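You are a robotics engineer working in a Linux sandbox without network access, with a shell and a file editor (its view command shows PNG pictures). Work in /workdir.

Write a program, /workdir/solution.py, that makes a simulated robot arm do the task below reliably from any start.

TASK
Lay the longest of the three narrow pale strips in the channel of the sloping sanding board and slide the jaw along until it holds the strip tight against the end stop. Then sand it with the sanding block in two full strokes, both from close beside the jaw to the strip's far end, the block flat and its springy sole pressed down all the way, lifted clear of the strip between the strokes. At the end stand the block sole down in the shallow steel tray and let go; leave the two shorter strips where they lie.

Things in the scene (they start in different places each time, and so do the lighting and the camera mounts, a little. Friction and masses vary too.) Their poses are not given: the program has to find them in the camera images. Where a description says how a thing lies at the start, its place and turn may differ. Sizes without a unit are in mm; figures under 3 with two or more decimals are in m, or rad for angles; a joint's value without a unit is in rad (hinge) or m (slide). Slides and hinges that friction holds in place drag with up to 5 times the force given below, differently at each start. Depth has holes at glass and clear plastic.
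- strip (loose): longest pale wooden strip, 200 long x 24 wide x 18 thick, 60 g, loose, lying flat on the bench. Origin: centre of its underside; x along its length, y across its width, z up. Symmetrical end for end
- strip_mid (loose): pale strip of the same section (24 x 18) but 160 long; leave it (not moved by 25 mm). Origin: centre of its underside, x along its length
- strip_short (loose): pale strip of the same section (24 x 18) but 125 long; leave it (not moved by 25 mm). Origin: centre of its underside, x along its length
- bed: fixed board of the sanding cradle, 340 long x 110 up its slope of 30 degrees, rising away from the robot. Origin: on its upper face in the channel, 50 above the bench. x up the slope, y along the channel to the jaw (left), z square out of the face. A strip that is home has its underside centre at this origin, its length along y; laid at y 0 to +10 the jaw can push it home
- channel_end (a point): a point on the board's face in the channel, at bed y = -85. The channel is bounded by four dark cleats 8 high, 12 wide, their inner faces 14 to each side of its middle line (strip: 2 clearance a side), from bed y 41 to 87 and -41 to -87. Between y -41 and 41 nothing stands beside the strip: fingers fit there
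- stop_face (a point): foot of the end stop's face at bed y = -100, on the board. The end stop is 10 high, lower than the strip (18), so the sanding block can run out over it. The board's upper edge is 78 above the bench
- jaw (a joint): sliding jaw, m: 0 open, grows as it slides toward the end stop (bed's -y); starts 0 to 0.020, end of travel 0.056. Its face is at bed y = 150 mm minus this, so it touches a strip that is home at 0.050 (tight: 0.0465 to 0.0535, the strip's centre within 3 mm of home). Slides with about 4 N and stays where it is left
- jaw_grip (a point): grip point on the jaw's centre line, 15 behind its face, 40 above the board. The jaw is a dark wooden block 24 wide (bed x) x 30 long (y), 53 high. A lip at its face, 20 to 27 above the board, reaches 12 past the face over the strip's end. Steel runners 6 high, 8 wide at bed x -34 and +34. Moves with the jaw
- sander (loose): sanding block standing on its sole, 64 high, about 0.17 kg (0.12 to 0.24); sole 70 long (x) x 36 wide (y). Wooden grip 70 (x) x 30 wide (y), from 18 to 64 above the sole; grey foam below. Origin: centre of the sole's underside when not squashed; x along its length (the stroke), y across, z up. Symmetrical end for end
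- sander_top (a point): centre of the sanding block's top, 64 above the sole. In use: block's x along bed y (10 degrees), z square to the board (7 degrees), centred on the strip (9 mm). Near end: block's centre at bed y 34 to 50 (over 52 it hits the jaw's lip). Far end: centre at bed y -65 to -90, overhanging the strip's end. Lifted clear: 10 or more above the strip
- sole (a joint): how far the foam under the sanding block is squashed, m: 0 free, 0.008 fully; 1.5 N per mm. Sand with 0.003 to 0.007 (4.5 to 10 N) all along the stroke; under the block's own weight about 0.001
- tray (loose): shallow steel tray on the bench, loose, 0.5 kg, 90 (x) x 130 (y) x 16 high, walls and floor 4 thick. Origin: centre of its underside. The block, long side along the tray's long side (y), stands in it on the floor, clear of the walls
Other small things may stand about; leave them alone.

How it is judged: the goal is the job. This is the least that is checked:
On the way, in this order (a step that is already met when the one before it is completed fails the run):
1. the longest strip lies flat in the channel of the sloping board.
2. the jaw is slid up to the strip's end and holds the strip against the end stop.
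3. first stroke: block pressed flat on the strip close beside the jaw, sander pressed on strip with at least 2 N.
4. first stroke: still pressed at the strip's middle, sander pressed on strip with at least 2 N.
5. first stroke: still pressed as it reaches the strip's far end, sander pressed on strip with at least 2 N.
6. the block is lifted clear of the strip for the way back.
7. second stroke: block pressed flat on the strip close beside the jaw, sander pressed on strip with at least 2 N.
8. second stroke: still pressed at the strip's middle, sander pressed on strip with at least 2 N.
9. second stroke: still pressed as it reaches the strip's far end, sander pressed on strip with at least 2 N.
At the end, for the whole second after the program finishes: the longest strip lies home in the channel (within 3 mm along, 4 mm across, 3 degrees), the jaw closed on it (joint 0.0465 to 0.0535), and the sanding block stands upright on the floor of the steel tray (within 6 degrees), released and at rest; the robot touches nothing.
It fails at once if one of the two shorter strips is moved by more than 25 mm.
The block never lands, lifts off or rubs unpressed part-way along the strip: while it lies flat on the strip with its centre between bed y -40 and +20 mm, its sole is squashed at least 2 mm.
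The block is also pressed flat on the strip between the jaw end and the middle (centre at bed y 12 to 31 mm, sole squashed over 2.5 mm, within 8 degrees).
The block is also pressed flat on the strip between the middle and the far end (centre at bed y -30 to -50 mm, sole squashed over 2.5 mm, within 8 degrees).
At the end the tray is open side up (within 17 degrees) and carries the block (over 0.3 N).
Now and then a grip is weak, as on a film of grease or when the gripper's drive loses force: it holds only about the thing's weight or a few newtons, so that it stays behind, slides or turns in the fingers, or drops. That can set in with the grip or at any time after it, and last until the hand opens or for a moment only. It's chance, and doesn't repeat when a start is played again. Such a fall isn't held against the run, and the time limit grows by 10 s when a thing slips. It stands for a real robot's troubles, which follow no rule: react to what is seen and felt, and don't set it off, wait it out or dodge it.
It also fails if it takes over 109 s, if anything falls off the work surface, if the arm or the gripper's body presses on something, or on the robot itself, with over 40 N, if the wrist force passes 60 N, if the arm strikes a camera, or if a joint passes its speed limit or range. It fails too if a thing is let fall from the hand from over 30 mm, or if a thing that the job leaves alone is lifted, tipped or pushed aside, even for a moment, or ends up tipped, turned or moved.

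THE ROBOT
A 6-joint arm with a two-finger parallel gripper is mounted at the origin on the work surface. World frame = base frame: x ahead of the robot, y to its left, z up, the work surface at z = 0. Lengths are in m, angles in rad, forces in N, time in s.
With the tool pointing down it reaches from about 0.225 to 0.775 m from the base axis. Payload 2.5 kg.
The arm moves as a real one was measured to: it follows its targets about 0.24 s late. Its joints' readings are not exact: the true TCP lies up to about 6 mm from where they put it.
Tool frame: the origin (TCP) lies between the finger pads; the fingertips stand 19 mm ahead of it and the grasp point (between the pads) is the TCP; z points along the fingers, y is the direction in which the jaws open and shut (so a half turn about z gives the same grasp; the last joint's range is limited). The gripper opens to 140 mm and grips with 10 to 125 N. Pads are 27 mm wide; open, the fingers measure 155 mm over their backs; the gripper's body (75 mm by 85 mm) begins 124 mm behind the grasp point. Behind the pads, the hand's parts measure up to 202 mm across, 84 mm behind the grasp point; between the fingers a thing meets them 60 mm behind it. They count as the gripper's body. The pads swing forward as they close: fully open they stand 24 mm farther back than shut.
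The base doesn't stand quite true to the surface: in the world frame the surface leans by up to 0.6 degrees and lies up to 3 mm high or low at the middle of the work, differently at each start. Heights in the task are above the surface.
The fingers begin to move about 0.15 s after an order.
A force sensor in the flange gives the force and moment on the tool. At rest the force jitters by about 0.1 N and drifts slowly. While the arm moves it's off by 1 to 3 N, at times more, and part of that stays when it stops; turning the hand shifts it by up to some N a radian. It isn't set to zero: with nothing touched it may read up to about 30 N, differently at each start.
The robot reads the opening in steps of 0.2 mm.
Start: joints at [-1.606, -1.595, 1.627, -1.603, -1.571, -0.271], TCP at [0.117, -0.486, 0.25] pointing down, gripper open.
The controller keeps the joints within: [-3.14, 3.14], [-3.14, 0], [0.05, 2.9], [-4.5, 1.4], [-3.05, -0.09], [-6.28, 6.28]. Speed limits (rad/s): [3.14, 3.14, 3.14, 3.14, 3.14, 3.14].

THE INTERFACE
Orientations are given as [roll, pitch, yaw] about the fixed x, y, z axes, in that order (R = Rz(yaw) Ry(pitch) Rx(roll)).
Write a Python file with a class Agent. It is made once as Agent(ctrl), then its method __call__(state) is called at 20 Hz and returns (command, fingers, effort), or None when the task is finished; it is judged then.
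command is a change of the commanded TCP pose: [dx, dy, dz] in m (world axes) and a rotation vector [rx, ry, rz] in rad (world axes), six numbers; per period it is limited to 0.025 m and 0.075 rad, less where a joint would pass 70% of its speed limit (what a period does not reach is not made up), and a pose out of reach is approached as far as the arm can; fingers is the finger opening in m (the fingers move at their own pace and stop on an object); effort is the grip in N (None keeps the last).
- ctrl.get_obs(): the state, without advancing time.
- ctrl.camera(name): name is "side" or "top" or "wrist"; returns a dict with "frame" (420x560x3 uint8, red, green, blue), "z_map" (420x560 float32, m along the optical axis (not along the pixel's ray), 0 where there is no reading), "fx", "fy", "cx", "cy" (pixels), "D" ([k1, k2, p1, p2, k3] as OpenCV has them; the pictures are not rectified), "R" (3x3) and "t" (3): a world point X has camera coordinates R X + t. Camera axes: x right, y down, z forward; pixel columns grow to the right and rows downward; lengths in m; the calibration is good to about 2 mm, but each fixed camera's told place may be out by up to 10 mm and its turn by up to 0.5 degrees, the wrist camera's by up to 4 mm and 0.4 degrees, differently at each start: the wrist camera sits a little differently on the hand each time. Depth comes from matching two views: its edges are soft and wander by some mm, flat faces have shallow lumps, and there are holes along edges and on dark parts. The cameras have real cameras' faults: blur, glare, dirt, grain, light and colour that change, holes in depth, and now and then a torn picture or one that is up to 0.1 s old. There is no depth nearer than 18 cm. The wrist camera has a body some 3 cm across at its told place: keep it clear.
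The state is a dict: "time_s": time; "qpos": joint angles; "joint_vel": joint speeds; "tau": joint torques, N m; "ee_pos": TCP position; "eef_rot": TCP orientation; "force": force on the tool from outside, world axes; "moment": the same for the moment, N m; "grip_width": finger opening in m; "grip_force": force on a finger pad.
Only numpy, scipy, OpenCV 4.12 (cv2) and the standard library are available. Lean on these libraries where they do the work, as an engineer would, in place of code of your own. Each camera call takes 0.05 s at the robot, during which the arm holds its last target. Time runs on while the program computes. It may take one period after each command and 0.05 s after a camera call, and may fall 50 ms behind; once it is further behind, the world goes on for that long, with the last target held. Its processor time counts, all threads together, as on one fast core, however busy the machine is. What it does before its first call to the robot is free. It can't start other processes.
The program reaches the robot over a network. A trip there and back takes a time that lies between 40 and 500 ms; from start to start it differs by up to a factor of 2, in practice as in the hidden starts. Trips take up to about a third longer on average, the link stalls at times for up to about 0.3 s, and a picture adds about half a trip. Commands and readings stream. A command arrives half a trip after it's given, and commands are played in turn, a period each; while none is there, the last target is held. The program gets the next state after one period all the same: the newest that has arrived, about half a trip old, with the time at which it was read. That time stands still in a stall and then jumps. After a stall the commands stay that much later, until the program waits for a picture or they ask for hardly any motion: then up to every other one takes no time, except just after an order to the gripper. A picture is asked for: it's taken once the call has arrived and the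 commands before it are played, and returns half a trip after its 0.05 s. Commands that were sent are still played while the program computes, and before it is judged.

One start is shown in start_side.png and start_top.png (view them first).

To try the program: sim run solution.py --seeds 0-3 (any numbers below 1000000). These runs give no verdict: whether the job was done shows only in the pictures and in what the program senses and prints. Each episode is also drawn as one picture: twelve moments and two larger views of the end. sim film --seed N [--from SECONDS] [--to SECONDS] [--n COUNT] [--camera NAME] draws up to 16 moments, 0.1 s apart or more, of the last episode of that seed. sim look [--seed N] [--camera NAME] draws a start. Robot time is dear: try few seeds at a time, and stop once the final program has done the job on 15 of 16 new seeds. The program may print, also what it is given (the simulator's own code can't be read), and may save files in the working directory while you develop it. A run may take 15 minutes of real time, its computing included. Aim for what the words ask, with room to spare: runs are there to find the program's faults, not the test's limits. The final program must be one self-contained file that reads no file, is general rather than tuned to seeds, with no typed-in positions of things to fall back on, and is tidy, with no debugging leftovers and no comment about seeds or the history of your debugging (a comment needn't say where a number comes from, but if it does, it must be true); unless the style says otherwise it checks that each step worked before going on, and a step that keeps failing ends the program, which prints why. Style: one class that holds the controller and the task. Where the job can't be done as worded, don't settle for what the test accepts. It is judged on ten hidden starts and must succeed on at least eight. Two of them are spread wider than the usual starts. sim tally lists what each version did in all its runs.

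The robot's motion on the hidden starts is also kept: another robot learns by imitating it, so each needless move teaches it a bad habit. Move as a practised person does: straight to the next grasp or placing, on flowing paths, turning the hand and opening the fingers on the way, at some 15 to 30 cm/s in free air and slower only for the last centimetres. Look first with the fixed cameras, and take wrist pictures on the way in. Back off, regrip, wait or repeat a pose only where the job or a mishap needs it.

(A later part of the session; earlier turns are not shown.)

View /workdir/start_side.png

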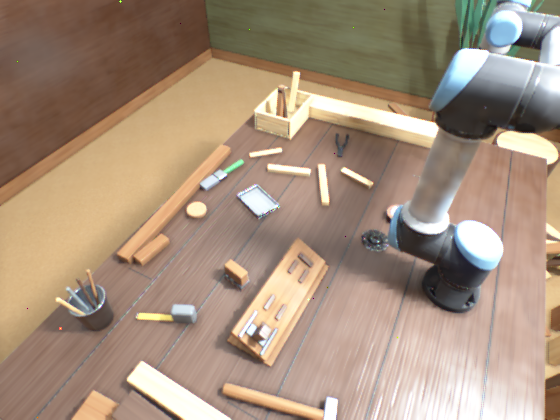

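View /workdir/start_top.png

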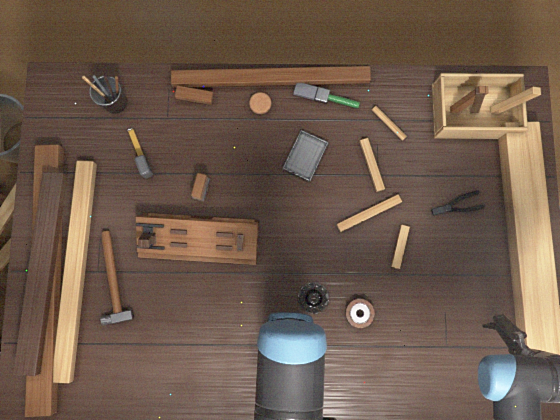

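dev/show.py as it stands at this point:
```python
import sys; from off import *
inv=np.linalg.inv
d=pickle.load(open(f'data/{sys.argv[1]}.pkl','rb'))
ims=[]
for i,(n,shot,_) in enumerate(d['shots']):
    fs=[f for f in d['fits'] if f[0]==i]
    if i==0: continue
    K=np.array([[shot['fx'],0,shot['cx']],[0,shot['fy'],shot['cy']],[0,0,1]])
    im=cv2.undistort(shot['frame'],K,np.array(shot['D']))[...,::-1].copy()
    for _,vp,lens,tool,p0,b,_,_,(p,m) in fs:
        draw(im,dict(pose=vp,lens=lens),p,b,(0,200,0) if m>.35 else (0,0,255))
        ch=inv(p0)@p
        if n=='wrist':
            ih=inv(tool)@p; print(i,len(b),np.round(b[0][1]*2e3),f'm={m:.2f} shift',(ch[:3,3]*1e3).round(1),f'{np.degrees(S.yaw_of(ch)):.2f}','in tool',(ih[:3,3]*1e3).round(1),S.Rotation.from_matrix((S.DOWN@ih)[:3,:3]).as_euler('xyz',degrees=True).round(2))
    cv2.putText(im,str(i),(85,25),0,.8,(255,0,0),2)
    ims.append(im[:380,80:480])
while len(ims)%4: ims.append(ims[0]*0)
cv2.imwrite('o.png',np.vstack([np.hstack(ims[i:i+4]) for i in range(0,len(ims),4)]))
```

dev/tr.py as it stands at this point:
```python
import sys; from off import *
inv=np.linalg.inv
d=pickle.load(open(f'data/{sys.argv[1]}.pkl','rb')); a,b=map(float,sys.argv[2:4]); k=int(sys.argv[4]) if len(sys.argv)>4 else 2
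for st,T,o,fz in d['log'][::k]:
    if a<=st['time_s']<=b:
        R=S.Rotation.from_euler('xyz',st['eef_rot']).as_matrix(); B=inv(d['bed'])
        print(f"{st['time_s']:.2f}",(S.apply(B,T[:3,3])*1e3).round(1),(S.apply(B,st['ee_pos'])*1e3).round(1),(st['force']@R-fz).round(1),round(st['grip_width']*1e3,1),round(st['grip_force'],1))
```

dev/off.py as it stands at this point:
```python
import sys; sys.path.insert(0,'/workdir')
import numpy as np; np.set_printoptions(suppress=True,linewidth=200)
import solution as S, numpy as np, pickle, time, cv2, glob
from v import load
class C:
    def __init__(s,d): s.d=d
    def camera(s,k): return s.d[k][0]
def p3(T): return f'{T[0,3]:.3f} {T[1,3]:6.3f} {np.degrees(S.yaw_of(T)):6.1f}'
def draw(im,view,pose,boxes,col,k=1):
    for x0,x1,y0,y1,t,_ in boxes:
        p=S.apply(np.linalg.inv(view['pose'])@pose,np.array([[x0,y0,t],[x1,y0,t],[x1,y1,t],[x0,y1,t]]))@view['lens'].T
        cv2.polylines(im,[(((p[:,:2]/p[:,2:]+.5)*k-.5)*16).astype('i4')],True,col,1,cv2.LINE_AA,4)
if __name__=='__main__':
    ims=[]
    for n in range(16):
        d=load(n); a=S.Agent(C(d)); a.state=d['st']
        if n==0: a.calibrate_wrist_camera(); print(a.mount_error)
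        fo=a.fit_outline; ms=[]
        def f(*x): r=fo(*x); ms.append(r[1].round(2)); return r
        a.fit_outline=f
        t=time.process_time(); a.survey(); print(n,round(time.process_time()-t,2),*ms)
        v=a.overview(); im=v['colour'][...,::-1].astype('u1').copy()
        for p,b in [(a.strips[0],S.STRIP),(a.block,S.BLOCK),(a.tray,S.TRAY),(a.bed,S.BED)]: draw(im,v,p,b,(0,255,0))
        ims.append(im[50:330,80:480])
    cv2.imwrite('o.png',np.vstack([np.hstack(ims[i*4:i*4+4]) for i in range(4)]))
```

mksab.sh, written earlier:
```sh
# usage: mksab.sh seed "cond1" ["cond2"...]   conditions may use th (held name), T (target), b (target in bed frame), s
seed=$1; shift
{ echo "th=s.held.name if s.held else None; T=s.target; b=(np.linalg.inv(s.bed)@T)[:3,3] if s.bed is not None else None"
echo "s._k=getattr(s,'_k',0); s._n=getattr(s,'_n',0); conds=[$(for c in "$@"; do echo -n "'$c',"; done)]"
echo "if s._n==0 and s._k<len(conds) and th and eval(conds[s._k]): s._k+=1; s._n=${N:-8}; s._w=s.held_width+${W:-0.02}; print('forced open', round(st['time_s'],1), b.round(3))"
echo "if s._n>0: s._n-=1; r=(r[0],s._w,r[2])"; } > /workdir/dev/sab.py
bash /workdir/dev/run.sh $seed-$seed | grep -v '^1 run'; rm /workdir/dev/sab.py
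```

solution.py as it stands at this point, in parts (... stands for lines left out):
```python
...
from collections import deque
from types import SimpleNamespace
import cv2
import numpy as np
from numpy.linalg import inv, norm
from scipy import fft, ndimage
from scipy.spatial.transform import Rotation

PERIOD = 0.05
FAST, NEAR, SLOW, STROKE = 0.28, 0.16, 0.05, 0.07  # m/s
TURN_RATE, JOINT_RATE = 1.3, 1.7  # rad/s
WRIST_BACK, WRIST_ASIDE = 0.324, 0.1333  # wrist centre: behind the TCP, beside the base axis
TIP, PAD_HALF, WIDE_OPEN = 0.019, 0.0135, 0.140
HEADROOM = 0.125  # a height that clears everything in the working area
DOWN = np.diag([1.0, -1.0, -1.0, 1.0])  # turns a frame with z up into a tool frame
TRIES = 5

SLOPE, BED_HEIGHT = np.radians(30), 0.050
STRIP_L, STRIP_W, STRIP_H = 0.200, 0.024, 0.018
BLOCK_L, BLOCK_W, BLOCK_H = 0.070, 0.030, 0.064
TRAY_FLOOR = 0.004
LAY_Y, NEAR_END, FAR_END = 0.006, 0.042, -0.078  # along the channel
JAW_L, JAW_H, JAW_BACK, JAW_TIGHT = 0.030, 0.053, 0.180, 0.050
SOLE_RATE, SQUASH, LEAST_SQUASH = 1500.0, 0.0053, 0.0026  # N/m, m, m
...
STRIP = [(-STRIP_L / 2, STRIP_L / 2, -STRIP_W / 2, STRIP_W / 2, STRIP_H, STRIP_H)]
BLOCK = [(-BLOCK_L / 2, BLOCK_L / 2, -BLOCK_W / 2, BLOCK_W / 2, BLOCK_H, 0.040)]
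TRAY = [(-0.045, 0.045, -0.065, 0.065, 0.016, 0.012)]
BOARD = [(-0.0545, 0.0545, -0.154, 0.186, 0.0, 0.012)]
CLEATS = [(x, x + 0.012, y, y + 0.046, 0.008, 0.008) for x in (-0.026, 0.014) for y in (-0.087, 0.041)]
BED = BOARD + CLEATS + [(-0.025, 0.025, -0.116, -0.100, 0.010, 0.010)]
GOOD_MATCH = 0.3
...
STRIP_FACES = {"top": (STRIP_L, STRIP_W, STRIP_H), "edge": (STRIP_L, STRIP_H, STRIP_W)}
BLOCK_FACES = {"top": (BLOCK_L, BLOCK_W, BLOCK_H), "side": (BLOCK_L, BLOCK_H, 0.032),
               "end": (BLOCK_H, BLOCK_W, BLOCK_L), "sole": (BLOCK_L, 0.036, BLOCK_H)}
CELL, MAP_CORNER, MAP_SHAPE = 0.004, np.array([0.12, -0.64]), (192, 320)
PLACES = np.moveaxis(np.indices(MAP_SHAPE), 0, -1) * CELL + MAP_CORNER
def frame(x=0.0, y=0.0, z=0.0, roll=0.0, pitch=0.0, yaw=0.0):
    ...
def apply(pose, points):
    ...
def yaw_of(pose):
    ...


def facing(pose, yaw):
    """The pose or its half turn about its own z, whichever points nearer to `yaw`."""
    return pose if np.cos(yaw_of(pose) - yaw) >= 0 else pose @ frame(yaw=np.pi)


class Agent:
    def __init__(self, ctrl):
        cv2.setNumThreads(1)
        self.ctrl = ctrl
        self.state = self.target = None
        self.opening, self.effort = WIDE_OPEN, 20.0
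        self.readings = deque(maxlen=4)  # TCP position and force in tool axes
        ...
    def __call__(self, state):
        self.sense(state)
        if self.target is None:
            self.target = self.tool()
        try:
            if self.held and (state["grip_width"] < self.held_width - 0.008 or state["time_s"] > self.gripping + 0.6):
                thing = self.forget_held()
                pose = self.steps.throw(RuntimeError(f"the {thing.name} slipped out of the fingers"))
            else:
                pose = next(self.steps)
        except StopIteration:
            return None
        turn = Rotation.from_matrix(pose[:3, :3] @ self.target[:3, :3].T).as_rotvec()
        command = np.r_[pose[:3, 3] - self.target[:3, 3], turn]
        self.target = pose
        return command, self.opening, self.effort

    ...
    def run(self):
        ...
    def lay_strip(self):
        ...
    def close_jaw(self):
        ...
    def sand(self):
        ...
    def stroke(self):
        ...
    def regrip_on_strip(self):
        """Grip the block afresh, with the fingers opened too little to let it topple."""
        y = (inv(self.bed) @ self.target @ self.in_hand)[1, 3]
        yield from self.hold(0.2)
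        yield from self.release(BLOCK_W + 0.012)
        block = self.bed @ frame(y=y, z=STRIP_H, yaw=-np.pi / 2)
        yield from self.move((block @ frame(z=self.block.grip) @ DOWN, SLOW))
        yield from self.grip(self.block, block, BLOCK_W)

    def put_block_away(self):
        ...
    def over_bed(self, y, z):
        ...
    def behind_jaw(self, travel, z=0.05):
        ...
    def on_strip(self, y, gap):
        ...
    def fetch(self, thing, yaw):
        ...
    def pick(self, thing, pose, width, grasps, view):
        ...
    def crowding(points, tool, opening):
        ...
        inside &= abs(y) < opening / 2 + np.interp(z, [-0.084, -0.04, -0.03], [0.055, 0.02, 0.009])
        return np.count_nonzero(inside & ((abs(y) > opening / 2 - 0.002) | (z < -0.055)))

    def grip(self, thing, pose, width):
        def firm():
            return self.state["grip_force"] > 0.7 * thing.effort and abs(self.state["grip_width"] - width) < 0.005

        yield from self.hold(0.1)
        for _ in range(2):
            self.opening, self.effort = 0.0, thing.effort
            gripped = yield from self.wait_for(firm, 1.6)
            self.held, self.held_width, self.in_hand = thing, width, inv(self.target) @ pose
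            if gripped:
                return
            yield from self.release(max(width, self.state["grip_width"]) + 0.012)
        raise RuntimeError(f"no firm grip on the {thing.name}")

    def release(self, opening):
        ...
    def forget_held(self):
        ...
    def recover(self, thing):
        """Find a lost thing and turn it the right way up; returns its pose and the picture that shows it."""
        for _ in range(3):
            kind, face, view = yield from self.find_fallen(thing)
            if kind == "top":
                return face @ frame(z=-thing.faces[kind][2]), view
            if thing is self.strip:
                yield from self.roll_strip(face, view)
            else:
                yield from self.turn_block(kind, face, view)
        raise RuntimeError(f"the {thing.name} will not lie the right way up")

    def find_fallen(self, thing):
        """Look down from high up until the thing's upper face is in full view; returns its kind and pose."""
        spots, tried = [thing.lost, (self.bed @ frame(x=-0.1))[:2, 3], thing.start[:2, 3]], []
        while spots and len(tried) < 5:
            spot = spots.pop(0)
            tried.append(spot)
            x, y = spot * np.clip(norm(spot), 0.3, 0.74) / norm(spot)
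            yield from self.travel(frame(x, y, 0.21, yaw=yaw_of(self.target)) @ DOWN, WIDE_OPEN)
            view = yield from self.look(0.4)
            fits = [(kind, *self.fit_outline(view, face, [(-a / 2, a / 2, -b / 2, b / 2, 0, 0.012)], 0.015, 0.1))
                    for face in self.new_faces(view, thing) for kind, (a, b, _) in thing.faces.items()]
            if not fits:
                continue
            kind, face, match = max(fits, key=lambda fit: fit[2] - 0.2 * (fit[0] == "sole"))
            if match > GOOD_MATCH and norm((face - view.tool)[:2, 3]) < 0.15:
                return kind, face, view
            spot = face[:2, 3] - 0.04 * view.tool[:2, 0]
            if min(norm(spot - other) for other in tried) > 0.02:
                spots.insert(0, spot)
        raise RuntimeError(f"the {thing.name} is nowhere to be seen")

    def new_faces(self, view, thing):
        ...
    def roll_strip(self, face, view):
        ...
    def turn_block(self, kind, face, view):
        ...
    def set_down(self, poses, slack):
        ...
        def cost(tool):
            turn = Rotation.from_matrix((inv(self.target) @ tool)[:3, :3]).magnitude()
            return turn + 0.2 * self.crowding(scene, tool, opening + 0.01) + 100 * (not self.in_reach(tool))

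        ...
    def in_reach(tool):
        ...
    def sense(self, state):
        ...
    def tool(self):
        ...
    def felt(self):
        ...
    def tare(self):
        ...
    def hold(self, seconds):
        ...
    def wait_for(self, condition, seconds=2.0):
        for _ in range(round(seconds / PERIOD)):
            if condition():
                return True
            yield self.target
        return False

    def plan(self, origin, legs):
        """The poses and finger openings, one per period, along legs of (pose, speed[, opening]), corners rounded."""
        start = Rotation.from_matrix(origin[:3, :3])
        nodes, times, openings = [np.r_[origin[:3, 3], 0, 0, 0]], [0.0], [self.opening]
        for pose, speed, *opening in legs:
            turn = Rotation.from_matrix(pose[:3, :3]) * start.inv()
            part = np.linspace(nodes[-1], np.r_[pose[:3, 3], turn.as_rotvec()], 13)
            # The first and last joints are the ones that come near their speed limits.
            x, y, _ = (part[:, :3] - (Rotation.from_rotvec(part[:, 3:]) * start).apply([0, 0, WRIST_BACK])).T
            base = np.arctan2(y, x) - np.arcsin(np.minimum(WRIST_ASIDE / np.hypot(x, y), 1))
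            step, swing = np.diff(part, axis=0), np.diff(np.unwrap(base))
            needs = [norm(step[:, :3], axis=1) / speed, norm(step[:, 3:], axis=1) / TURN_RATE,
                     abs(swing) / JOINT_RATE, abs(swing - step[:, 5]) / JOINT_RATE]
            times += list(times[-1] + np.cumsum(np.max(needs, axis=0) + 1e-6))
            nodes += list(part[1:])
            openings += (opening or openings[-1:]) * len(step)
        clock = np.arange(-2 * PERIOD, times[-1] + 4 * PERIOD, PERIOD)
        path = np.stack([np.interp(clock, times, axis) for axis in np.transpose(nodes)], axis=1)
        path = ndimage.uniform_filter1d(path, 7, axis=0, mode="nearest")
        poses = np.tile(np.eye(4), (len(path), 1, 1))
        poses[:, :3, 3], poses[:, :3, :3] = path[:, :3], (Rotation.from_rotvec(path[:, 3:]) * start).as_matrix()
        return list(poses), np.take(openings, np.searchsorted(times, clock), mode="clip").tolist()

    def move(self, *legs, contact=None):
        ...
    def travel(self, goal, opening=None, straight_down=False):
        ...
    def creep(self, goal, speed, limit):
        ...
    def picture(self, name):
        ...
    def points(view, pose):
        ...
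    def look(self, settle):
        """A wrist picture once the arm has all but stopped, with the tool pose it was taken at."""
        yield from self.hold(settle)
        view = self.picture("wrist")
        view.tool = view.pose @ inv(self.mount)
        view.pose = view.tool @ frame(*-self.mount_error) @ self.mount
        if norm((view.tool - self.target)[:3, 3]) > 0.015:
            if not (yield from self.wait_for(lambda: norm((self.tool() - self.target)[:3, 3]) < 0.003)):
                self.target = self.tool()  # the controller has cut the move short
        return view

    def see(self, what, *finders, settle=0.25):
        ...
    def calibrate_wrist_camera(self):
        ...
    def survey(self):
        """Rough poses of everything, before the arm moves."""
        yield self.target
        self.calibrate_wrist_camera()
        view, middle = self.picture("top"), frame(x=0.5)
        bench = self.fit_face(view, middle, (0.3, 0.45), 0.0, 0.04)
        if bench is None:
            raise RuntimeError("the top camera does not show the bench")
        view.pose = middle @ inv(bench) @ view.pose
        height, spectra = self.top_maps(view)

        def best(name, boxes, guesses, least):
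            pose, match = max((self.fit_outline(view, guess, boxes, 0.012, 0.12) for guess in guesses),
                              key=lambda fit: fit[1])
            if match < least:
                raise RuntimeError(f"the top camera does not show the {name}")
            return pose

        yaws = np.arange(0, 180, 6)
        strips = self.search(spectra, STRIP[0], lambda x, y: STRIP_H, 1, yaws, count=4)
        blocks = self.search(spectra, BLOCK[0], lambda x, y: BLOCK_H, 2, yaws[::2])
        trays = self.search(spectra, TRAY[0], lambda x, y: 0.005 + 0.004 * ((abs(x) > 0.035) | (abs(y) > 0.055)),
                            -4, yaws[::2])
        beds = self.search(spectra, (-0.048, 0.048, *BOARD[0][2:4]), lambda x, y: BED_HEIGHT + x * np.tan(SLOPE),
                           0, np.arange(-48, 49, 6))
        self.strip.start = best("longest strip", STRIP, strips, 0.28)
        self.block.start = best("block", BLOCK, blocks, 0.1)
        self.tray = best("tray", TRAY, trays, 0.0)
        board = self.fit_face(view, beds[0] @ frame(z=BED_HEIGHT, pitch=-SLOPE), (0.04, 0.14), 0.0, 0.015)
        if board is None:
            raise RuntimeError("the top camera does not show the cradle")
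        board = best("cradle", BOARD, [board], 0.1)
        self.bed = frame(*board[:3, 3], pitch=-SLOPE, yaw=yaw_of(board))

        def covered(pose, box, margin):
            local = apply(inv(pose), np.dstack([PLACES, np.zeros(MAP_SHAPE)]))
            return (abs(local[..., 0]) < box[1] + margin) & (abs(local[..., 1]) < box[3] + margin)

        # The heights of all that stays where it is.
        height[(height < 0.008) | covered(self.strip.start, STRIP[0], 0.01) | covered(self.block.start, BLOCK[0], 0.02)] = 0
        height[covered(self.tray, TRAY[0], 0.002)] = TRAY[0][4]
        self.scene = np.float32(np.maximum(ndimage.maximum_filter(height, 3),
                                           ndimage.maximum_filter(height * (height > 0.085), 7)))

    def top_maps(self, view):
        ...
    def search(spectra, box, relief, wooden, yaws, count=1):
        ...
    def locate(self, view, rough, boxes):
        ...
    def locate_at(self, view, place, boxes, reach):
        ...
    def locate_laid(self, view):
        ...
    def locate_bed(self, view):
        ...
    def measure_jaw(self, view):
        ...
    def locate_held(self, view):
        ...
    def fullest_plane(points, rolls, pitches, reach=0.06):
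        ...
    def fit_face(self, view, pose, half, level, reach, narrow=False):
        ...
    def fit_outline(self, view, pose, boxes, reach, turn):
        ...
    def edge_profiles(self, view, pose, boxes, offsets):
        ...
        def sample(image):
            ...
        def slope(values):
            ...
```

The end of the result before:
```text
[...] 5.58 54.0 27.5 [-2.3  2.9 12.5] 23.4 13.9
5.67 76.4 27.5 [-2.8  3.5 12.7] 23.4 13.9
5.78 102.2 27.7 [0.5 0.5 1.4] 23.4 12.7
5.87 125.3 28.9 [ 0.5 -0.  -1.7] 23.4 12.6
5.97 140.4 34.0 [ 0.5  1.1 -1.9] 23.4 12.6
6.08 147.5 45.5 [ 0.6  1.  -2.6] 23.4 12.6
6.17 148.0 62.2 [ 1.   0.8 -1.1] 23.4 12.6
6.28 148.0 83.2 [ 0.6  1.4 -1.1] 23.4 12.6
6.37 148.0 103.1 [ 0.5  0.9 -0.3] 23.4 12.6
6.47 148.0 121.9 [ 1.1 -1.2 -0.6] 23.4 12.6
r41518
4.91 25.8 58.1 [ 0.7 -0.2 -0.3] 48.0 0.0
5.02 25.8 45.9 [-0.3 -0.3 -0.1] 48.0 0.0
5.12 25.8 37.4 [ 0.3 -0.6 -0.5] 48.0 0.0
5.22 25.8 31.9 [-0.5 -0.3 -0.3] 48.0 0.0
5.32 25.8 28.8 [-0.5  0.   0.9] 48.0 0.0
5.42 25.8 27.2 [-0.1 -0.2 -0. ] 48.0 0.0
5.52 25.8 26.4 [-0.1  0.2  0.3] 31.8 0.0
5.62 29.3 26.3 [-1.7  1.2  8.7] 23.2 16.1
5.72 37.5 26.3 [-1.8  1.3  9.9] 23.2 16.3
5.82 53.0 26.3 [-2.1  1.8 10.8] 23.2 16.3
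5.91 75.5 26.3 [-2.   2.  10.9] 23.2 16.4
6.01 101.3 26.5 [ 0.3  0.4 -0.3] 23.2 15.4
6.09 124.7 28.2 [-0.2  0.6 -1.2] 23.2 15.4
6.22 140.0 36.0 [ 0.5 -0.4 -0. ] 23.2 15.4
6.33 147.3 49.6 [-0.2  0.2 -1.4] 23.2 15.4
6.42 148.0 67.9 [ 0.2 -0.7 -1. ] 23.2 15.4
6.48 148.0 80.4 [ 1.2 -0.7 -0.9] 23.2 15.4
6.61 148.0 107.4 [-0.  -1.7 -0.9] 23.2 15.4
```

```bash
cd /workdir; python3 - <<'E'
s=open('solution.py').read()
def rep(a,b):
    global s
    assert a in s,a
    s=s.replace(a,b)
rep("        yield from self.hold(0.1)\n        for _","        yield from self.hold(0.2)\n        for _")
rep("STRIP, strips, 0.28)","STRIP, strips, 0.24)")
open('solution.py','w').write(s)
E
cd dev; (N=16 W=0.04 bash mksab.sh 22 'th=="strip" and b[2]<0.05 and abs(b[0])<0.01 and abs(b[1])<0.02' 'th=="block" and s.strokes==1 and b[1]<-0.07 and b[2]>0.067'; N=12 bash mksab.sh 23 'th=="strip" and T[2,3]>0.14' 'th=="block" and s.strokes==2 and b[0]>0.13') | grep -v -e printed
```

```text
seed 22: ran (51.28 s, 1.34 s of it while the program computed)
  peaks (forces smoothed over 0.04 s; joint_speed as a share of its limit): {'wrist_N': 36.92, 'joint_speed': 0.69}
    forced open 9.2 [0.001 0.004 0.049]
    10.1 s, lay_strip: the strip slipped out of the fingers
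    27.9 s, lay_strip: no firm grip on the strip
    35.2 s, lay_strip: no firm grip on the strip
    42.5 s, lay_strip: no firm grip on the strip
    49.8 s, lay_strip: no firm grip on the strip
    Giving up: lay_strip failed 5 times.
    r80272 mount [-0.3 -0.5 -1.8] lay_strip@0.0 pick@3.1 lay_strip@10.1 find_fallen@10.1 roll_strip@11.6 pick@11.6 set_down@14.3 find_fallen@20.3 pick@22.0 lay_strip@27.9 find_fallen@27.9 pick@29.3 lay_strip@35.2 find_fallen@35.2 pick@36.6 lay_strip@42.5 find_fallen@42.5 pick@43.9
seed 22 drawn, picture: /workdir/pics/film_89_22.png
seed 23: ran (53.61 s, 0.82 s of it while the program computed)
  peaks (forces smoothed over 0.04 s; joint_speed as a share of its limit): {'wrist_N': 23.11, 'joint_speed': 0.41}
    forced open 5.7 [ 0.115 -0.404  0.029]
    6.6 s, lay_strip: the strip slipped out of the fingers
    11.2 s, lay_strip: the strip slipped out of the fingers
    forced open 42.3 [ 0.131 -0.052  0.059]
    43.4 s, put_block_away: the block slipped out of the fingers
    Done: the strip is clamped and sanded, and the block stands in the tray.
    r96256 mount [-0.5 -0.6 -5.8] lay_strip@0.0 pick@3.0 lay_strip@6.6 find_fallen@6.6 pick@7.8 lay_strip@11.2 find_fallen@11.2 pick@12.3 close_jaw@21.8 sand@25.3 pick@27.9 stroke@32.7 stroke@37.7 put_block_away@41.4 put_block_away@43.4 find_fallen@43.4 pick@44.5
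seed 23 drawn, picture: /workdir/pics/film_90_23.png
```

```bash
cd /workdir/dev; python3 show.py r96256 | head -24; cp o.png o1.png; python3 tr.py r96256 9 11.5; python3 show.py r80272 | grep -v ' 6 109'; python3 tr.py r80272 23 28 4
```

View /workdir/dev/o.png

View /workdir/dev/o1.png

```text
2 1 200.0 m=0.69 shift [-10.9   4.1   0. ] 0.85 in tool [-14.1  -8.  138.5] [ 0.37 -0.56  0.6 ]
3 6 109.0 m=0.33 shift [-9.2 -3.7 -0. ] 0.64 in tool [-280.8   54.8  153.1] [ -0.15 -29.59  90.36]
3 1 200.0 m=0.98 shift [-6.2  0.   0. ] -0.53 in tool [117.5 -49.2 183.5] [  0.72   0.42 179.62]
3 1 200.0 m=0.00 shift [-6.2  3.  -0. ] -0.53 in tool [117.5 -46.3 183.4] [  0.72   0.42 179.62]
4 1 200.0 m=0.95 shift [-0.6 -0.3 -0. ] 0.32 in tool [  0.8   1.3 184. ] [ -0.71   0.54 179.83]
4 1 200.0 m=0.01 shift [-0.6  2.7  0. ] 0.32 in tool [  0.7   4.3 184.1] [ -0.71   0.54 179.83]
5 1 200.0 m=0.92 shift [1.7 0.2 0. ] -0.19 in tool [ 0.1 -0.2 23.7] [-0.    0.01 -0.19]
5 1 200.0 m=9.00 shift [ 0.1  0.2 -0.7] -0.19 in tool [ 0.1 -0.2 23.7] [-0.    0.01 -0.19]
5 6 109.0 m=0.69 shift [-7.9  1.3  0. ] 1.15 in tool [ 4.2  7.9 72.6] [ 0.41 -0.59 91.14]
6 1 200.0 m=0.56 shift [-1.5 -1.5  0. ] -0.00 in tool [190.7   1.8  88. ] [ 0.02 -0.   -0.01]
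7 1 70.0 m=0.62 shift [-1.8 -0.6  0. ] 3.61 in tool [  0.5  -2.  143.3] [ 0.42 -0.22  3.47]
8 1 70.0 m=9.00 shift [-2.6  0.  -1.7] 0.00 in tool [-2.6  0.  49.7] [ 0.   -0.25  0.  ]
9 1 70.0 m=9.00 shift [-0.1  0.   0. ] 0.00 in tool [-2.7  0.  49.7] [-0.   -0.31 -0.  ]
10 6 109.0 m=0.11 shift [-4.6 -1.9  0. ] 0.38 in tool [ 69.  186.  155.4] [ -0.16 -29.76 117.95]
10 1 70.0 m=0.87 shift [ 0.2 -1.2  0. ] 1.91 in tool [ 65.7  63.8 139.7] [   0.04   -0.12 -172.63]
10 1 70.0 m=-0.29 shift [-0.2 15.9  0. ] 2.23 in tool [ 67.7  80.8 139.7] [   0.04   -0.12 -172.32]
10 1 64.0 m=0.18 shift [-1.2 -1.2  0. ] 2.86 in tool [ 67.1  63.7 139.7] [   0.04   -0.13 -171.68]
10 1 70.0 m=0.00 shift [ 0.3 -4.5  0. ] 1.38 in tool [ 65.3  60.5 139.7] [   0.05   -0.12 -173.17]
11 1 70.0 m=9.00 shift [-0.7  0.  -0.9] 0.00 in tool [-0.7  0.  48.9] [ 0.   -0.13 -0.  ]
11 1 90.0 m=0.88 shift [2.8 1.9 0. ] 0.85 in tool [  1.1   2.1 113.9] [ -0.15   0.78 -89.21]
12 1 70.0 m=0.63 shift [ 2.1 -0.2  0. ] 0.21 in tool [  1.5   0.4 125. ] [-0.02 -0.15  0.21]
9.03 [ 114.6 -404.3    1.9] [ 127.3 -352.7   65. ] [-1.4  5.9  0.7] 53.1 0.0
9.13 [ 106.4 -404.4  -11.9] [ 127.9 -371.2   50.4] [-0.4  6.7  0.9] 48.0 0.0
9.21 [  98.3 -404.4  -25.6] [ 126.9 -382.7   39.3] [-1.2  6.9 -1.2] 48.0 0.0
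9.33 [  90.1 -404.5  -39.4] [ 122.2 -395.3   21.2] [0.1 6.1 1.1] 48.0 0.0
9.43 [  82.7 -404.5  -51.9] [ 116.3 -400.3    7.3] [0.3 5.8 1. ] 48.0 0.0
9.53 [  76.9 -404.6  -61.7] [ 110.  -402.6   -5.1] [-0.2  7.4 -0.3] 48.0 0.0
9.63 [  73.  -404.6  -68.3] [ 101.8 -403.8  -19.9] [-1.3  6.3  1.5] 48.0 0.0
9.72 [  71.3 -404.6  -71.2] [  95.4 -404.3  -31.1] [-0.7  7.   0.1] 48.0 0.0
9.82 [  70.6 -404.6  -72.4] [  87.4 -404.5  -44.6] [-0.9  6.1  0.9] 48.0 0.0
9.93 [  70.5 -404.6  -72.6] [  80.7 -404.6  -55.6] [-1.2  7.3  1.5] 48.0 0.0
10.03 [  70.5 -404.6  -72.6] [  76.6 -404.6  -62.5] [-1.4  5.9  1.2] 48.0 0.0
10.12 [  70.5 -404.6  -72.6] [  73.8 -404.6  -67. ] [-1.3  6.6  0.6] 48.0 0.0
10.23 [  70.5 -404.6  -72.6] [  71.9 -404.6  -70.2] [-1.   5.7  0.2] 48.0 0.0
10.32 [  70.5 -404.6  -72.6] [  71.1 -404.6  -71.4] [0.1 6.  1. ] 48.0 0.0
10.43 [  70.5 -404.6  -72.6] [  70.8 -404.6  -72.1] [-1.2  6.5  0.9] 48.0 0.0
10.53 [  70.5 -404.6  -72.6] [  70.6 -404.6  -72.4] [-0.9  6.4  0.7] 27.7 0.0
10.63 [  72.2 -404.6  -69.7] [  70.7 -404.7  -72.4] [-1.3  7.5 -2.3] 23.4 11.2
10.73 [  76.4 -404.6  -62.6] [  70.7 -404.7  -72.4] [-0.9  6.3 -0.1] 23.4 10.9
10.83 [  84.3 -404.6  -49.2] [  70.6 -404.6  -72.5] [-0.7  6.2  1. ] 23.7 5.3
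10.93 [  95.7 -404.6  -29.9] [  70.8 -404.5  -71.8] [-1.1  6.4  1.9] 23.7 4.5
11.03 [ 108.9 -404.7   -7.6] [  72.5 -404.5  -69. ] [-1.   6.6  2.1] 23.7 4.2
11.12 [ 118.5 -399.3   12.5] [  75.9 -404.5  -63.2] [-0.   7.4  2.7] 23.7 3.4
11.23 [ 120.2 -399.3   15.5] [  83.3 -404.6  -51. ] [-1.2  7.   1.4] 0.9 0.0
11.33 [ 124.4 -399.3   22.5] [  93.1 -404.8  -35.1] [-0.9  7.5  0.6] 0.0 0.0
11.42 [ 132.4 -400.1   35.8] [ 102.3 -404.2  -19.6] [-2.1  7.   1.1] 0.0 0.0
2 1 200.0 m=0.71 shift [-8.1  3.7 -0. ] 1.70 in tool [-12.7  -6.2 143.5] [ 0.34 -0.71  1.1 ]
3 1 200.0 m=0.93 shift [ 1.7  0.1 -0. ] 0.04 in tool [-1.3 -0.1 23. ] [-0.   -0.71  0.04]
3 1 200.0 m=9.00 shift [-1.3  0.1  0. ] 0.04 in tool [-1.3 -0.1 23. ] [-0.   -0.71  0.04]
4 1 200.0 m=0.51 shift [ 0.  -1.7 -0. ] 0.32 in tool [  0.7  99.1 184.4] [  0.09   0.66 177.82]
4 1 200.0 m=0.89 shift [0. 0. 0.] 0.32 in tool [  0.7 100.8 184.4] [  0.09   0.66 177.82]
5 1 200.0 m=0.87 shift [0.6 0.3 0. ] -0.11 in tool [ -1.6   5.1 183.5] [   3.54    0.74 -179.38]
5 1 200.0 m=0.00 shift [ 0.6 -2.7  0. ] -0.11 in tool [ -1.7   2.1 183.7] [   3.54    0.74 -179.38]
5 1 200.0 m=0.00 shift [1.4 2.4 0. ] -8.28 in tool [ -12.6 -252.2  128.2] [ -2.63   3.64 143.03]
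5 1 200.0 m=0.00 shift [ 1.  -3.3  0. ] -8.28 in tool [  -9.5 -257.   128. ] [ -2.63   3.64 143.03]
6 1 200.0 m=0.90 shift [-1.1  0.5  0. ] -0.21 in tool [  0.    3.5 183.1] [   2.94    0.77 -179.96]
6 1 200.0 m=0.01 shift [-1.1 -2.5  0. ] -0.21 in tool [  0.    0.6 183.2] [   2.94    0.77 -179.96]
6 1 200.0 m=-0.03 shift [10.7 17.5  0. ] -0.64 in tool [ -11.5 -266.8  125. ] [ 35.55   2.37 129.6 ]
6 1 200.0 m=0.00 shift [11.  19.8  0. ] -5.41 in tool [ -13.2 -266.   123.7] [ 35.3    5.14 125.71]
7 1 200.0 m=0.96 shift [-0.6 -0.8  0. ] -0.32 in tool [  0.    3.4 183.7] [   2.34    0.77 -179.88]
7 1 200.0 m=0.01 shift [-0.6 -3.7  0. ] -0.32 in tool [  0.    0.4 183.8] [   2.34    0.77 -179.88]
7 1 200.0 m=0.00 shift [12.5 -2.1  0. ] -8.28 in tool [ -12.7 -257.7  124.1] [  1.32   2.21 146.81]
7 1 200.0 m=0.00 shift [ 9.2 14.4  0. ] -0.64 in tool [ -16.6 -241.3  123.5] [  1.6    2.02 154.45]
8 1 200.0 m=0.97 shift [-0.8  0.2  0. ] 0.11 in tool [  0.1   3.5 183.7] [   2.97    0.78 -179.94]
8 1 200.0 m=0.01 shift [-0.8 -2.8  0. ] 0.00 in tool [  0.2   0.5 183.8] [  2.97   0.78 179.96]
8 1 200.0 m=-0.01 shift [13.9 13.6  0. ] -2.12 in tool [ -11.4 -269.1  125.7] [ 23.98   3.25 128.15]
8 1 200.0 m=0.00 shift [ 7.6 19.3  0. ] -4.24 in tool [ -11.4 -261.   123.1] [ 23.86   4.11 126.21]
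23.15 [  97.3 -435.4  -52.6] [ 143.4 -434.7   35.2] [ 0.3 -5.5 -0. ] 86.5 0.0
23.34 [  84.7 -435.4  -74.1] [ 121.7 -434.5   -5.7] [-0.1 -5.4  0.3] 48.2 0.0
23.57 [  79.8 -435.4  -82.5] [  98.7 -434.   -46.8] [ 0.3 -5.4  0.4] 48.0 0.0
23.76 [  79.1 -435.4  -83.6] [  84.9 -433.7  -70.1] [-0.4 -6.   0.2] 48.0 0.0
23.96 [  79.1 -435.4  -83.6] [  77.7 -433.5  -82.2] [ 0.  -5.9  0.2] 48.0 0.0
24.16 [  79.1 -435.4  -83.6] [  75.9 -433.5  -85.5] [  1.3   0.4 -18.1] 48.0 8.6
24.36 [  79.1 -435.4  -83.6] [  75.7 -433.4  -85.5] [  1.7   8.1 -31.3] 47.1 15.1
24.57 [  79.1 -435.4  -83.6] [  75.7 -433.4  -85.5] [  1.6   9.  -32.8] 47.1 15.9
24.75 [  79.1 -435.4  -83.6] [  75.7 -433.4  -85.5] [  1.6   8.8 -33.1] 47.1 16.0
24.96 [  79.1 -435.4  -83.6] [  75.7 -433.4  -85.5] [  1.5   9.7 -33.4] 47.1 16.0
25.17 [  79.1 -435.4  -83.6] [  75.7 -433.4  -85.5] [  1.6   9.3 -33.1] 47.1 16.0
25.36 [  79.1 -435.4  -83.6] [  75.7 -433.4  -85.5] [  1.8   9.  -33.6] 47.1 16.0
25.57 [  79.1 -435.4  -83.6] [  75.7 -433.4  -85.5] [  1.6   9.1 -33.2] 47.1 16.0
25.77 [  79.1 -435.4  -83.6] [  75.7 -433.4  -85.5] [  1.7   9.3 -33.2] 47.1 16.0
25.97 [  79.1 -435.4  -83.6] [  75.9 -434.   -86.4] [ -0.  -11.   -5.4] 59.0 2.5
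26.14 [  79.1 -435.4  -83.6] [  76.  -434.1  -86.5] [-0.5 -9.4 -7.7] 59.2 3.6
26.37 [  79.1 -435.4  -83.6] [  75.3 -433.2  -85.9] [  1.2   8.1 -26.5] 54.9 13.0
26.56 [  79.1 -435.4  -83.6] [  75.3 -433.2  -85.9] [  1.    8.  -26.3] 54.9 12.9
26.77 [  79.1 -435.4  -83.6] [  75.3 -433.2  -85.9] [  1.1   8.  -26.6] 54.9 13.0
26.95 [  79.1 -435.4  -83.6] [  75.3 -433.2  -85.9] [  1.2   8.1 -26.4] 54.9 13.0
27.15 [  79.1 -435.4  -83.6] [  75.3 -433.2  -85.9] [  0.9   7.8 -26.4] 54.9 13.0
27.37 [  79.1 -435.4  -83.6] [  75.3 -433.2  -85.9] [  1.3   7.8 -26.6] 54.9 13.0
27.57 [  79.1 -435.4  -83.6] [  75.3 -433.2  -85.9] [  1.3   8.  -26.7] 54.9 13.0
27.77 [  79.1 -435.4  -83.6] [  75.3 -433.2  -85.9] [  1.    7.9 -26.5] 54.9 13.0
27.97 [  82.6 -435.4  -77.7] [  75.1 -433.5  -86.8] [ 0.1 -6.3 -1.7] 66.9 1.1
```

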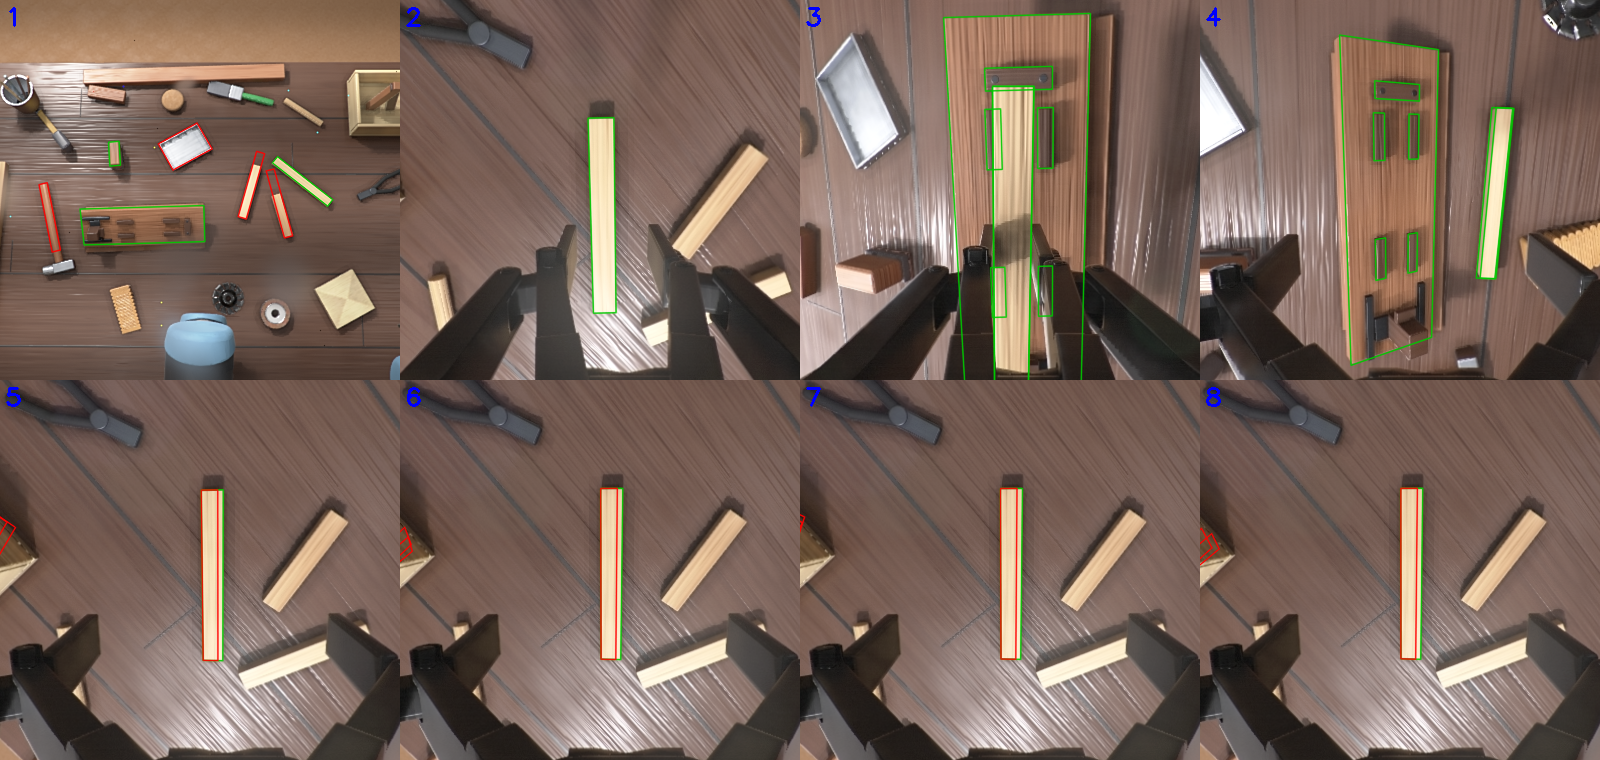

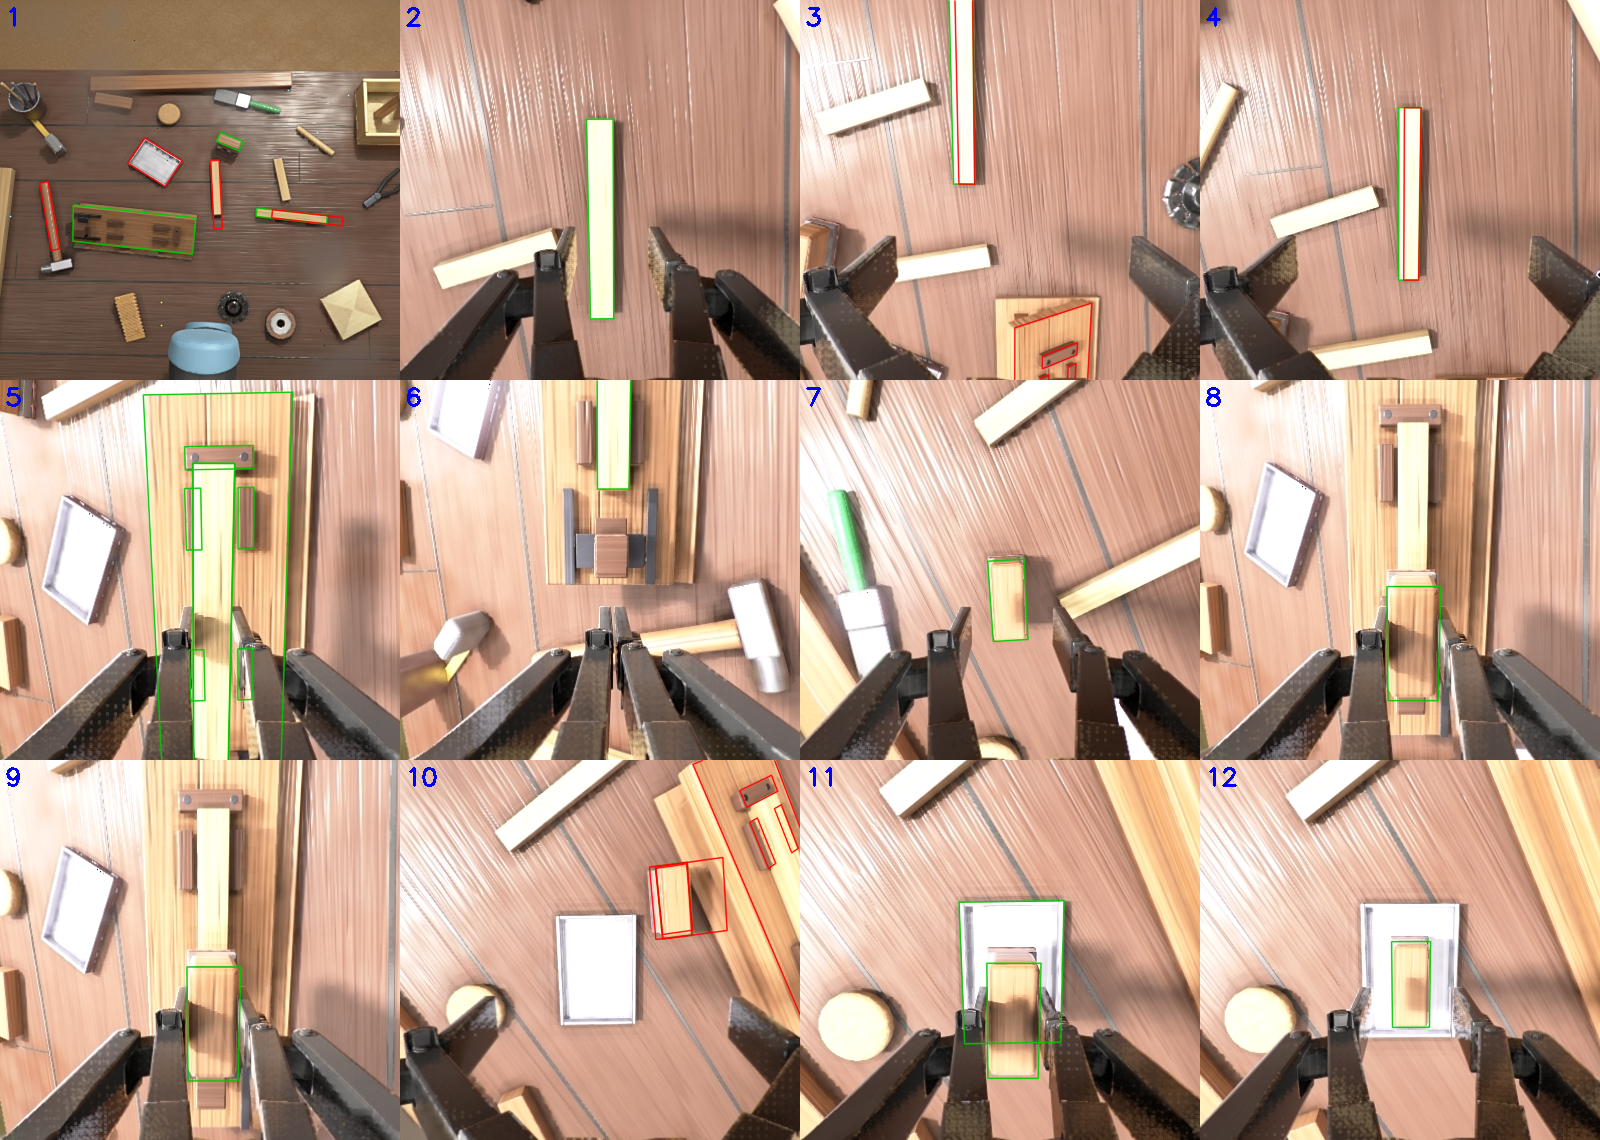

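```bash
cd /workdir; python3 - <<'E'
s=open('solution.py').read()
def rep(a,b):
    global s
    assert a in s,a
    s=s.replace(a,b)
def between(a,b,new):
    global s
    i=s.index(a); j=s.index(b,i); s=s[:i]+new+s[j:]
rep('''WRIST_BACK, WRIST_ASIDE = 0.324, 0.1333  # wrist centre: behind the TCP, beside the base axis
''','''WRIST_BACK = 0.3243  # from the wrist's centre to the TCP
LINKS = [(0.1625, 0, np.pi / 2), (0, -0.425, 0), (0, -0.3922, 0),  # Denavit-Hartenberg d, a, alpha
         (0.1333, 0, np.pi / 2), (0.0997, 0, -np.pi / 2), (WRIST_BACK, 0, 0)]
''')
rep('''class Agent:''','''def difference(pose, origin):
    """The shift and rotation vector, in world axes, that take `origin` to `pose`."""
    return np.r_[(pose - origin)[:3, 3], cv2.Rodrigues(pose[:3, :3] @ origin[:3, :3].T)[0].ravel()]


def moved(origin, change):
    """The inverse of `difference`."""
    pose = origin.copy()
    pose[:3, 3] += change[:3]
    pose[:3, :3] = cv2.Rodrigues(change[3:])[0] @ origin[:3, :3]
    return pose


class Agent:''')
rep('''        turn = Rotation.from_matrix(pose[:3, :3] @ self.target[:3, :3].T).as_rotvec()
        command = np.r_[pose[:3, 3] - self.target[:3, 3], turn]
        self.target = pose
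''','''        command, self.target = difference(pose, self.target), pose
''')
between("    def plan(self","    def move(",'''    def arrive(self):
        """Wait for the arm to reach its target; if the controller has cut the move short, go on from there."""
        if not (yield from self.wait_for(lambda: norm(difference(self.tool(), self.target)[:3]) < 0.001)):
            self.target = self.tool()

    @staticmethod
    def joints_toward(pose, joints):
        """One damped Newton step of the joint angles toward a nearby tool pose."""
        links = [np.diag([-1.0, -1.0, 1.0, 1.0])]
        for c, s, (d, a, alpha) in zip(np.cos(joints), np.sin(joints), LINKS):
            ca, sa = np.cos(alpha), np.sin(alpha)
            links.append(links[-1] @ [[c, -s * ca, s * sa, a * c], [s, c * ca, -c * sa, a * s],
                                      [0, sa, ca, d], [0, 0, 0, 1]])
        axes, pivots = np.array(links[:-1])[:, :3, 2], np.array(links[:-1])[:, :3, 3]
        jacobian = np.c_[np.cross(axes, links[-1][:3, 3] - pivots), axes].T
        return joints + jacobian.T @ np.linalg.solve(jacobian @ jacobian.T + 1e-5 * np.eye(6),
                                                     difference(pose, links[-1]))

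    def plan(self, origin, legs):
        """The poses and finger openings, one per period, along legs of (pose, speed[, opening]), corners rounded."""
        nodes, times, openings = [np.zeros(6)], [0.0], [self.opening]
        joints = self.state["qpos"]
        for _ in range(3):
            joints = self.joints_toward(origin, joints)
        for pose, speed, *opening in legs:
            for node in np.linspace(nodes[-1], difference(pose, origin), 13)[1:]:
                step, before = node - nodes[-1], joints
                joints = self.joints_toward(moved(origin, node), joints)
                times.append(times[-1] + max(norm(step[:3]) / speed, norm(step[3:]) / TURN_RATE,
                                             abs(joints - before).max() / JOINT_RATE, 1e-6))
                nodes.append(node)
                openings += opening or openings[-1:]
        clock = np.arange(-2 * PERIOD, times[-1] + 4 * PERIOD, PERIOD)
        path = np.stack([np.interp(clock, times, axis) for axis in np.transpose(nodes)], axis=1)
        poses = [moved(origin, node) for node in ndimage.uniform_filter1d(path, 7, axis=0, mode="nearest")]
        return poses, np.take(openings, np.searchsorted(times, clock), mode="clip").tolist()

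''')
between("        if norm((view.tool - self.target)[:3, 3]) > 0.015:","        return view\n\n    def see",'''        if norm((view.tool - self.target)[:3, 3]) > 0.02:
            yield from self.arrive()
''')
rep("            view = yield from self.look(0.4)\n","            yield from self.arrive()\n            view = yield from self.look(PERIOD)\n")
rep('''            turn = Rotation.from_matrix((inv(self.target) @ tool)[:3, :3]).magnitude()
''','''            turn = norm(difference(tool, self.target)[3:])
''')
rep('''            if kind == "top":
''','''            if kind == "top":
                if face[2, 2] > 0.995:  # the tilt of so narrow a face is uncertain by a few degrees
                    face = frame(*face[:3, 3], yaw=yaw_of(face))
''')
open('solution.py','w').write(s)
E
cd dev; cat > kin.py <<'E'
from off import *
d=pickle.load(open('data/r80272.pkl','rb'))
for st,*_ in d['log'][::150]:
    T=S.frame(*st['ee_pos'],*st['eef_rot']); q=st['qpos']
    for _ in range(5): q=S.Agent.joints_toward(T,q)
    print((q-st['qpos']).round(3))
a=S.Agent(None); a.state=st; t=time.process_time(); a.plan(T,[(S.frame(.1)@T,.2)]*4); print(time.process_time()-t)
for e in (1e-7,1e-6,1e-5,1e-4): print(e,S.difference(S.frame(yaw=e)@T,T)[5]/e)
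E
python3 kin.py
```

```text
[ 0.001  0.001 -0.001 -0.    -0.    -1.569]
[ 0.003  0.002 -0.002 -0.    -0.001 -1.568]
[ 0.002  0.001 -0.002  0.001 -0.001 -1.569]
[ 0.001  0.001 -0.001  0.    -0.    -1.57 ]
[ 0.001  0.001 -0.001  0.    -0.    -1.57 ]
[ 0.001  0.001 -0.001  0.001 -0.    -1.57 ]
[ 0.001  0.001 -0.001  0.    -0.    -1.57 ]
0.004939109000000053
1e-07 0.0
1e-06 0.0
1e-05 0.0
0.0001 0.999999997377931
```

```bash
cd /workdir; python3 - <<'E'
s=open('solution.py').read()
s=s.replace('''        for c, s, (d, a, alpha) in zip(np.cos(joints), np.sin(joints), LINKS):
''','''        angles = joints - [0, 0, 0, 0, 0, np.pi / 2]  # the hand sits a quarter turn round on the flange
        for c, s, (d, a, alpha) in zip(np.cos(angles), np.sin(angles), LINKS):
''')
open('solution.py','w').write(s)
E
cd dev; python3 kin.py | head -3; N=16 W=0.04 bash mksab.sh 22 'th=="strip" and b[2]<0.05 and abs(b[0])<0.01 and abs(b[1])<0.02' 'th=="block" and s.strokes==1 and b[1]<-0.07 and b[2]>0.067'| grep -v -e printed;  N=16 W=0.04 bash mksab.sh 24  'th=="strip" and T[2,3]>0.14 and b[1]>-0.25' 'th=="block" and s.strokes==2 and b[1]<-0.07 and b[2]>0.067'| grep -v -e printed
```

```text
[ 0.001  0.001 -0.001 -0.     0.     0.001]
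[ 0.003  0.002 -0.002 -0.    -0.001  0.002]
[ 0.002  0.001 -0.002  0.001 -0.001  0.002]
seed 22: ran (75.75 s, 1.31 s of it while the program computed)
  peaks (forces smoothed over 0.04 s; joint_speed as a share of its limit): {'wrist_N': 22.23, 'joint_speed': 0.54}
    forced open 9.2 [0.001 0.004 0.049]
    10.2 s, lay_strip: the strip slipped out of the fingers
    forced open 46.2 [ 0.    -0.081  0.069]
    47.8 s, sand: the block slipped out of the fingers
    Done: the strip is clamped and sanded, and the block stands in the tray.
    r80272 mount [-0.3 -0.5 -1.8] lay_strip@0.0 pick@3.1 lay_strip@10.2 find_fallen@10.2 roll_strip@11.9 pick@11.9 set_down@14.8 find_fallen@20.7 pick@23.0 close_jaw@32.9 sand@35.7 pick@37.8 stroke@42.3 sand@47.8 find_fallen@47.8 turn_block@49.4 pick@49.4 set_down@52.7 find_fallen@58.4 pick@60.3 stroke@65.0 put_block_away@68.9
seed 22 drawn, picture: /workdir/pics/film_91_22.png
seed 24: stopped at 96.10 s: the arm or the gripper's body pressed on something with over 40 N (96.1 s, 0.88 s of it while the program computed)
  peaks (forces smoothed over 0.04 s; joint_speed as a share of its limit): {'wrist_N': 23.99, 'joint_speed': 0.66}
    forced open 6.8 [ 0.159 -0.246  0.011]
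    7.8 s, lay_strip: the strip slipped out of the fingers
    forced open 37.7 [ 0.    -0.082  0.069]
    39.1 s, put_block_away: the block slipped out of the fingers
seed 24 drawn, picture: /workdir/pics/film_92_24.png
```

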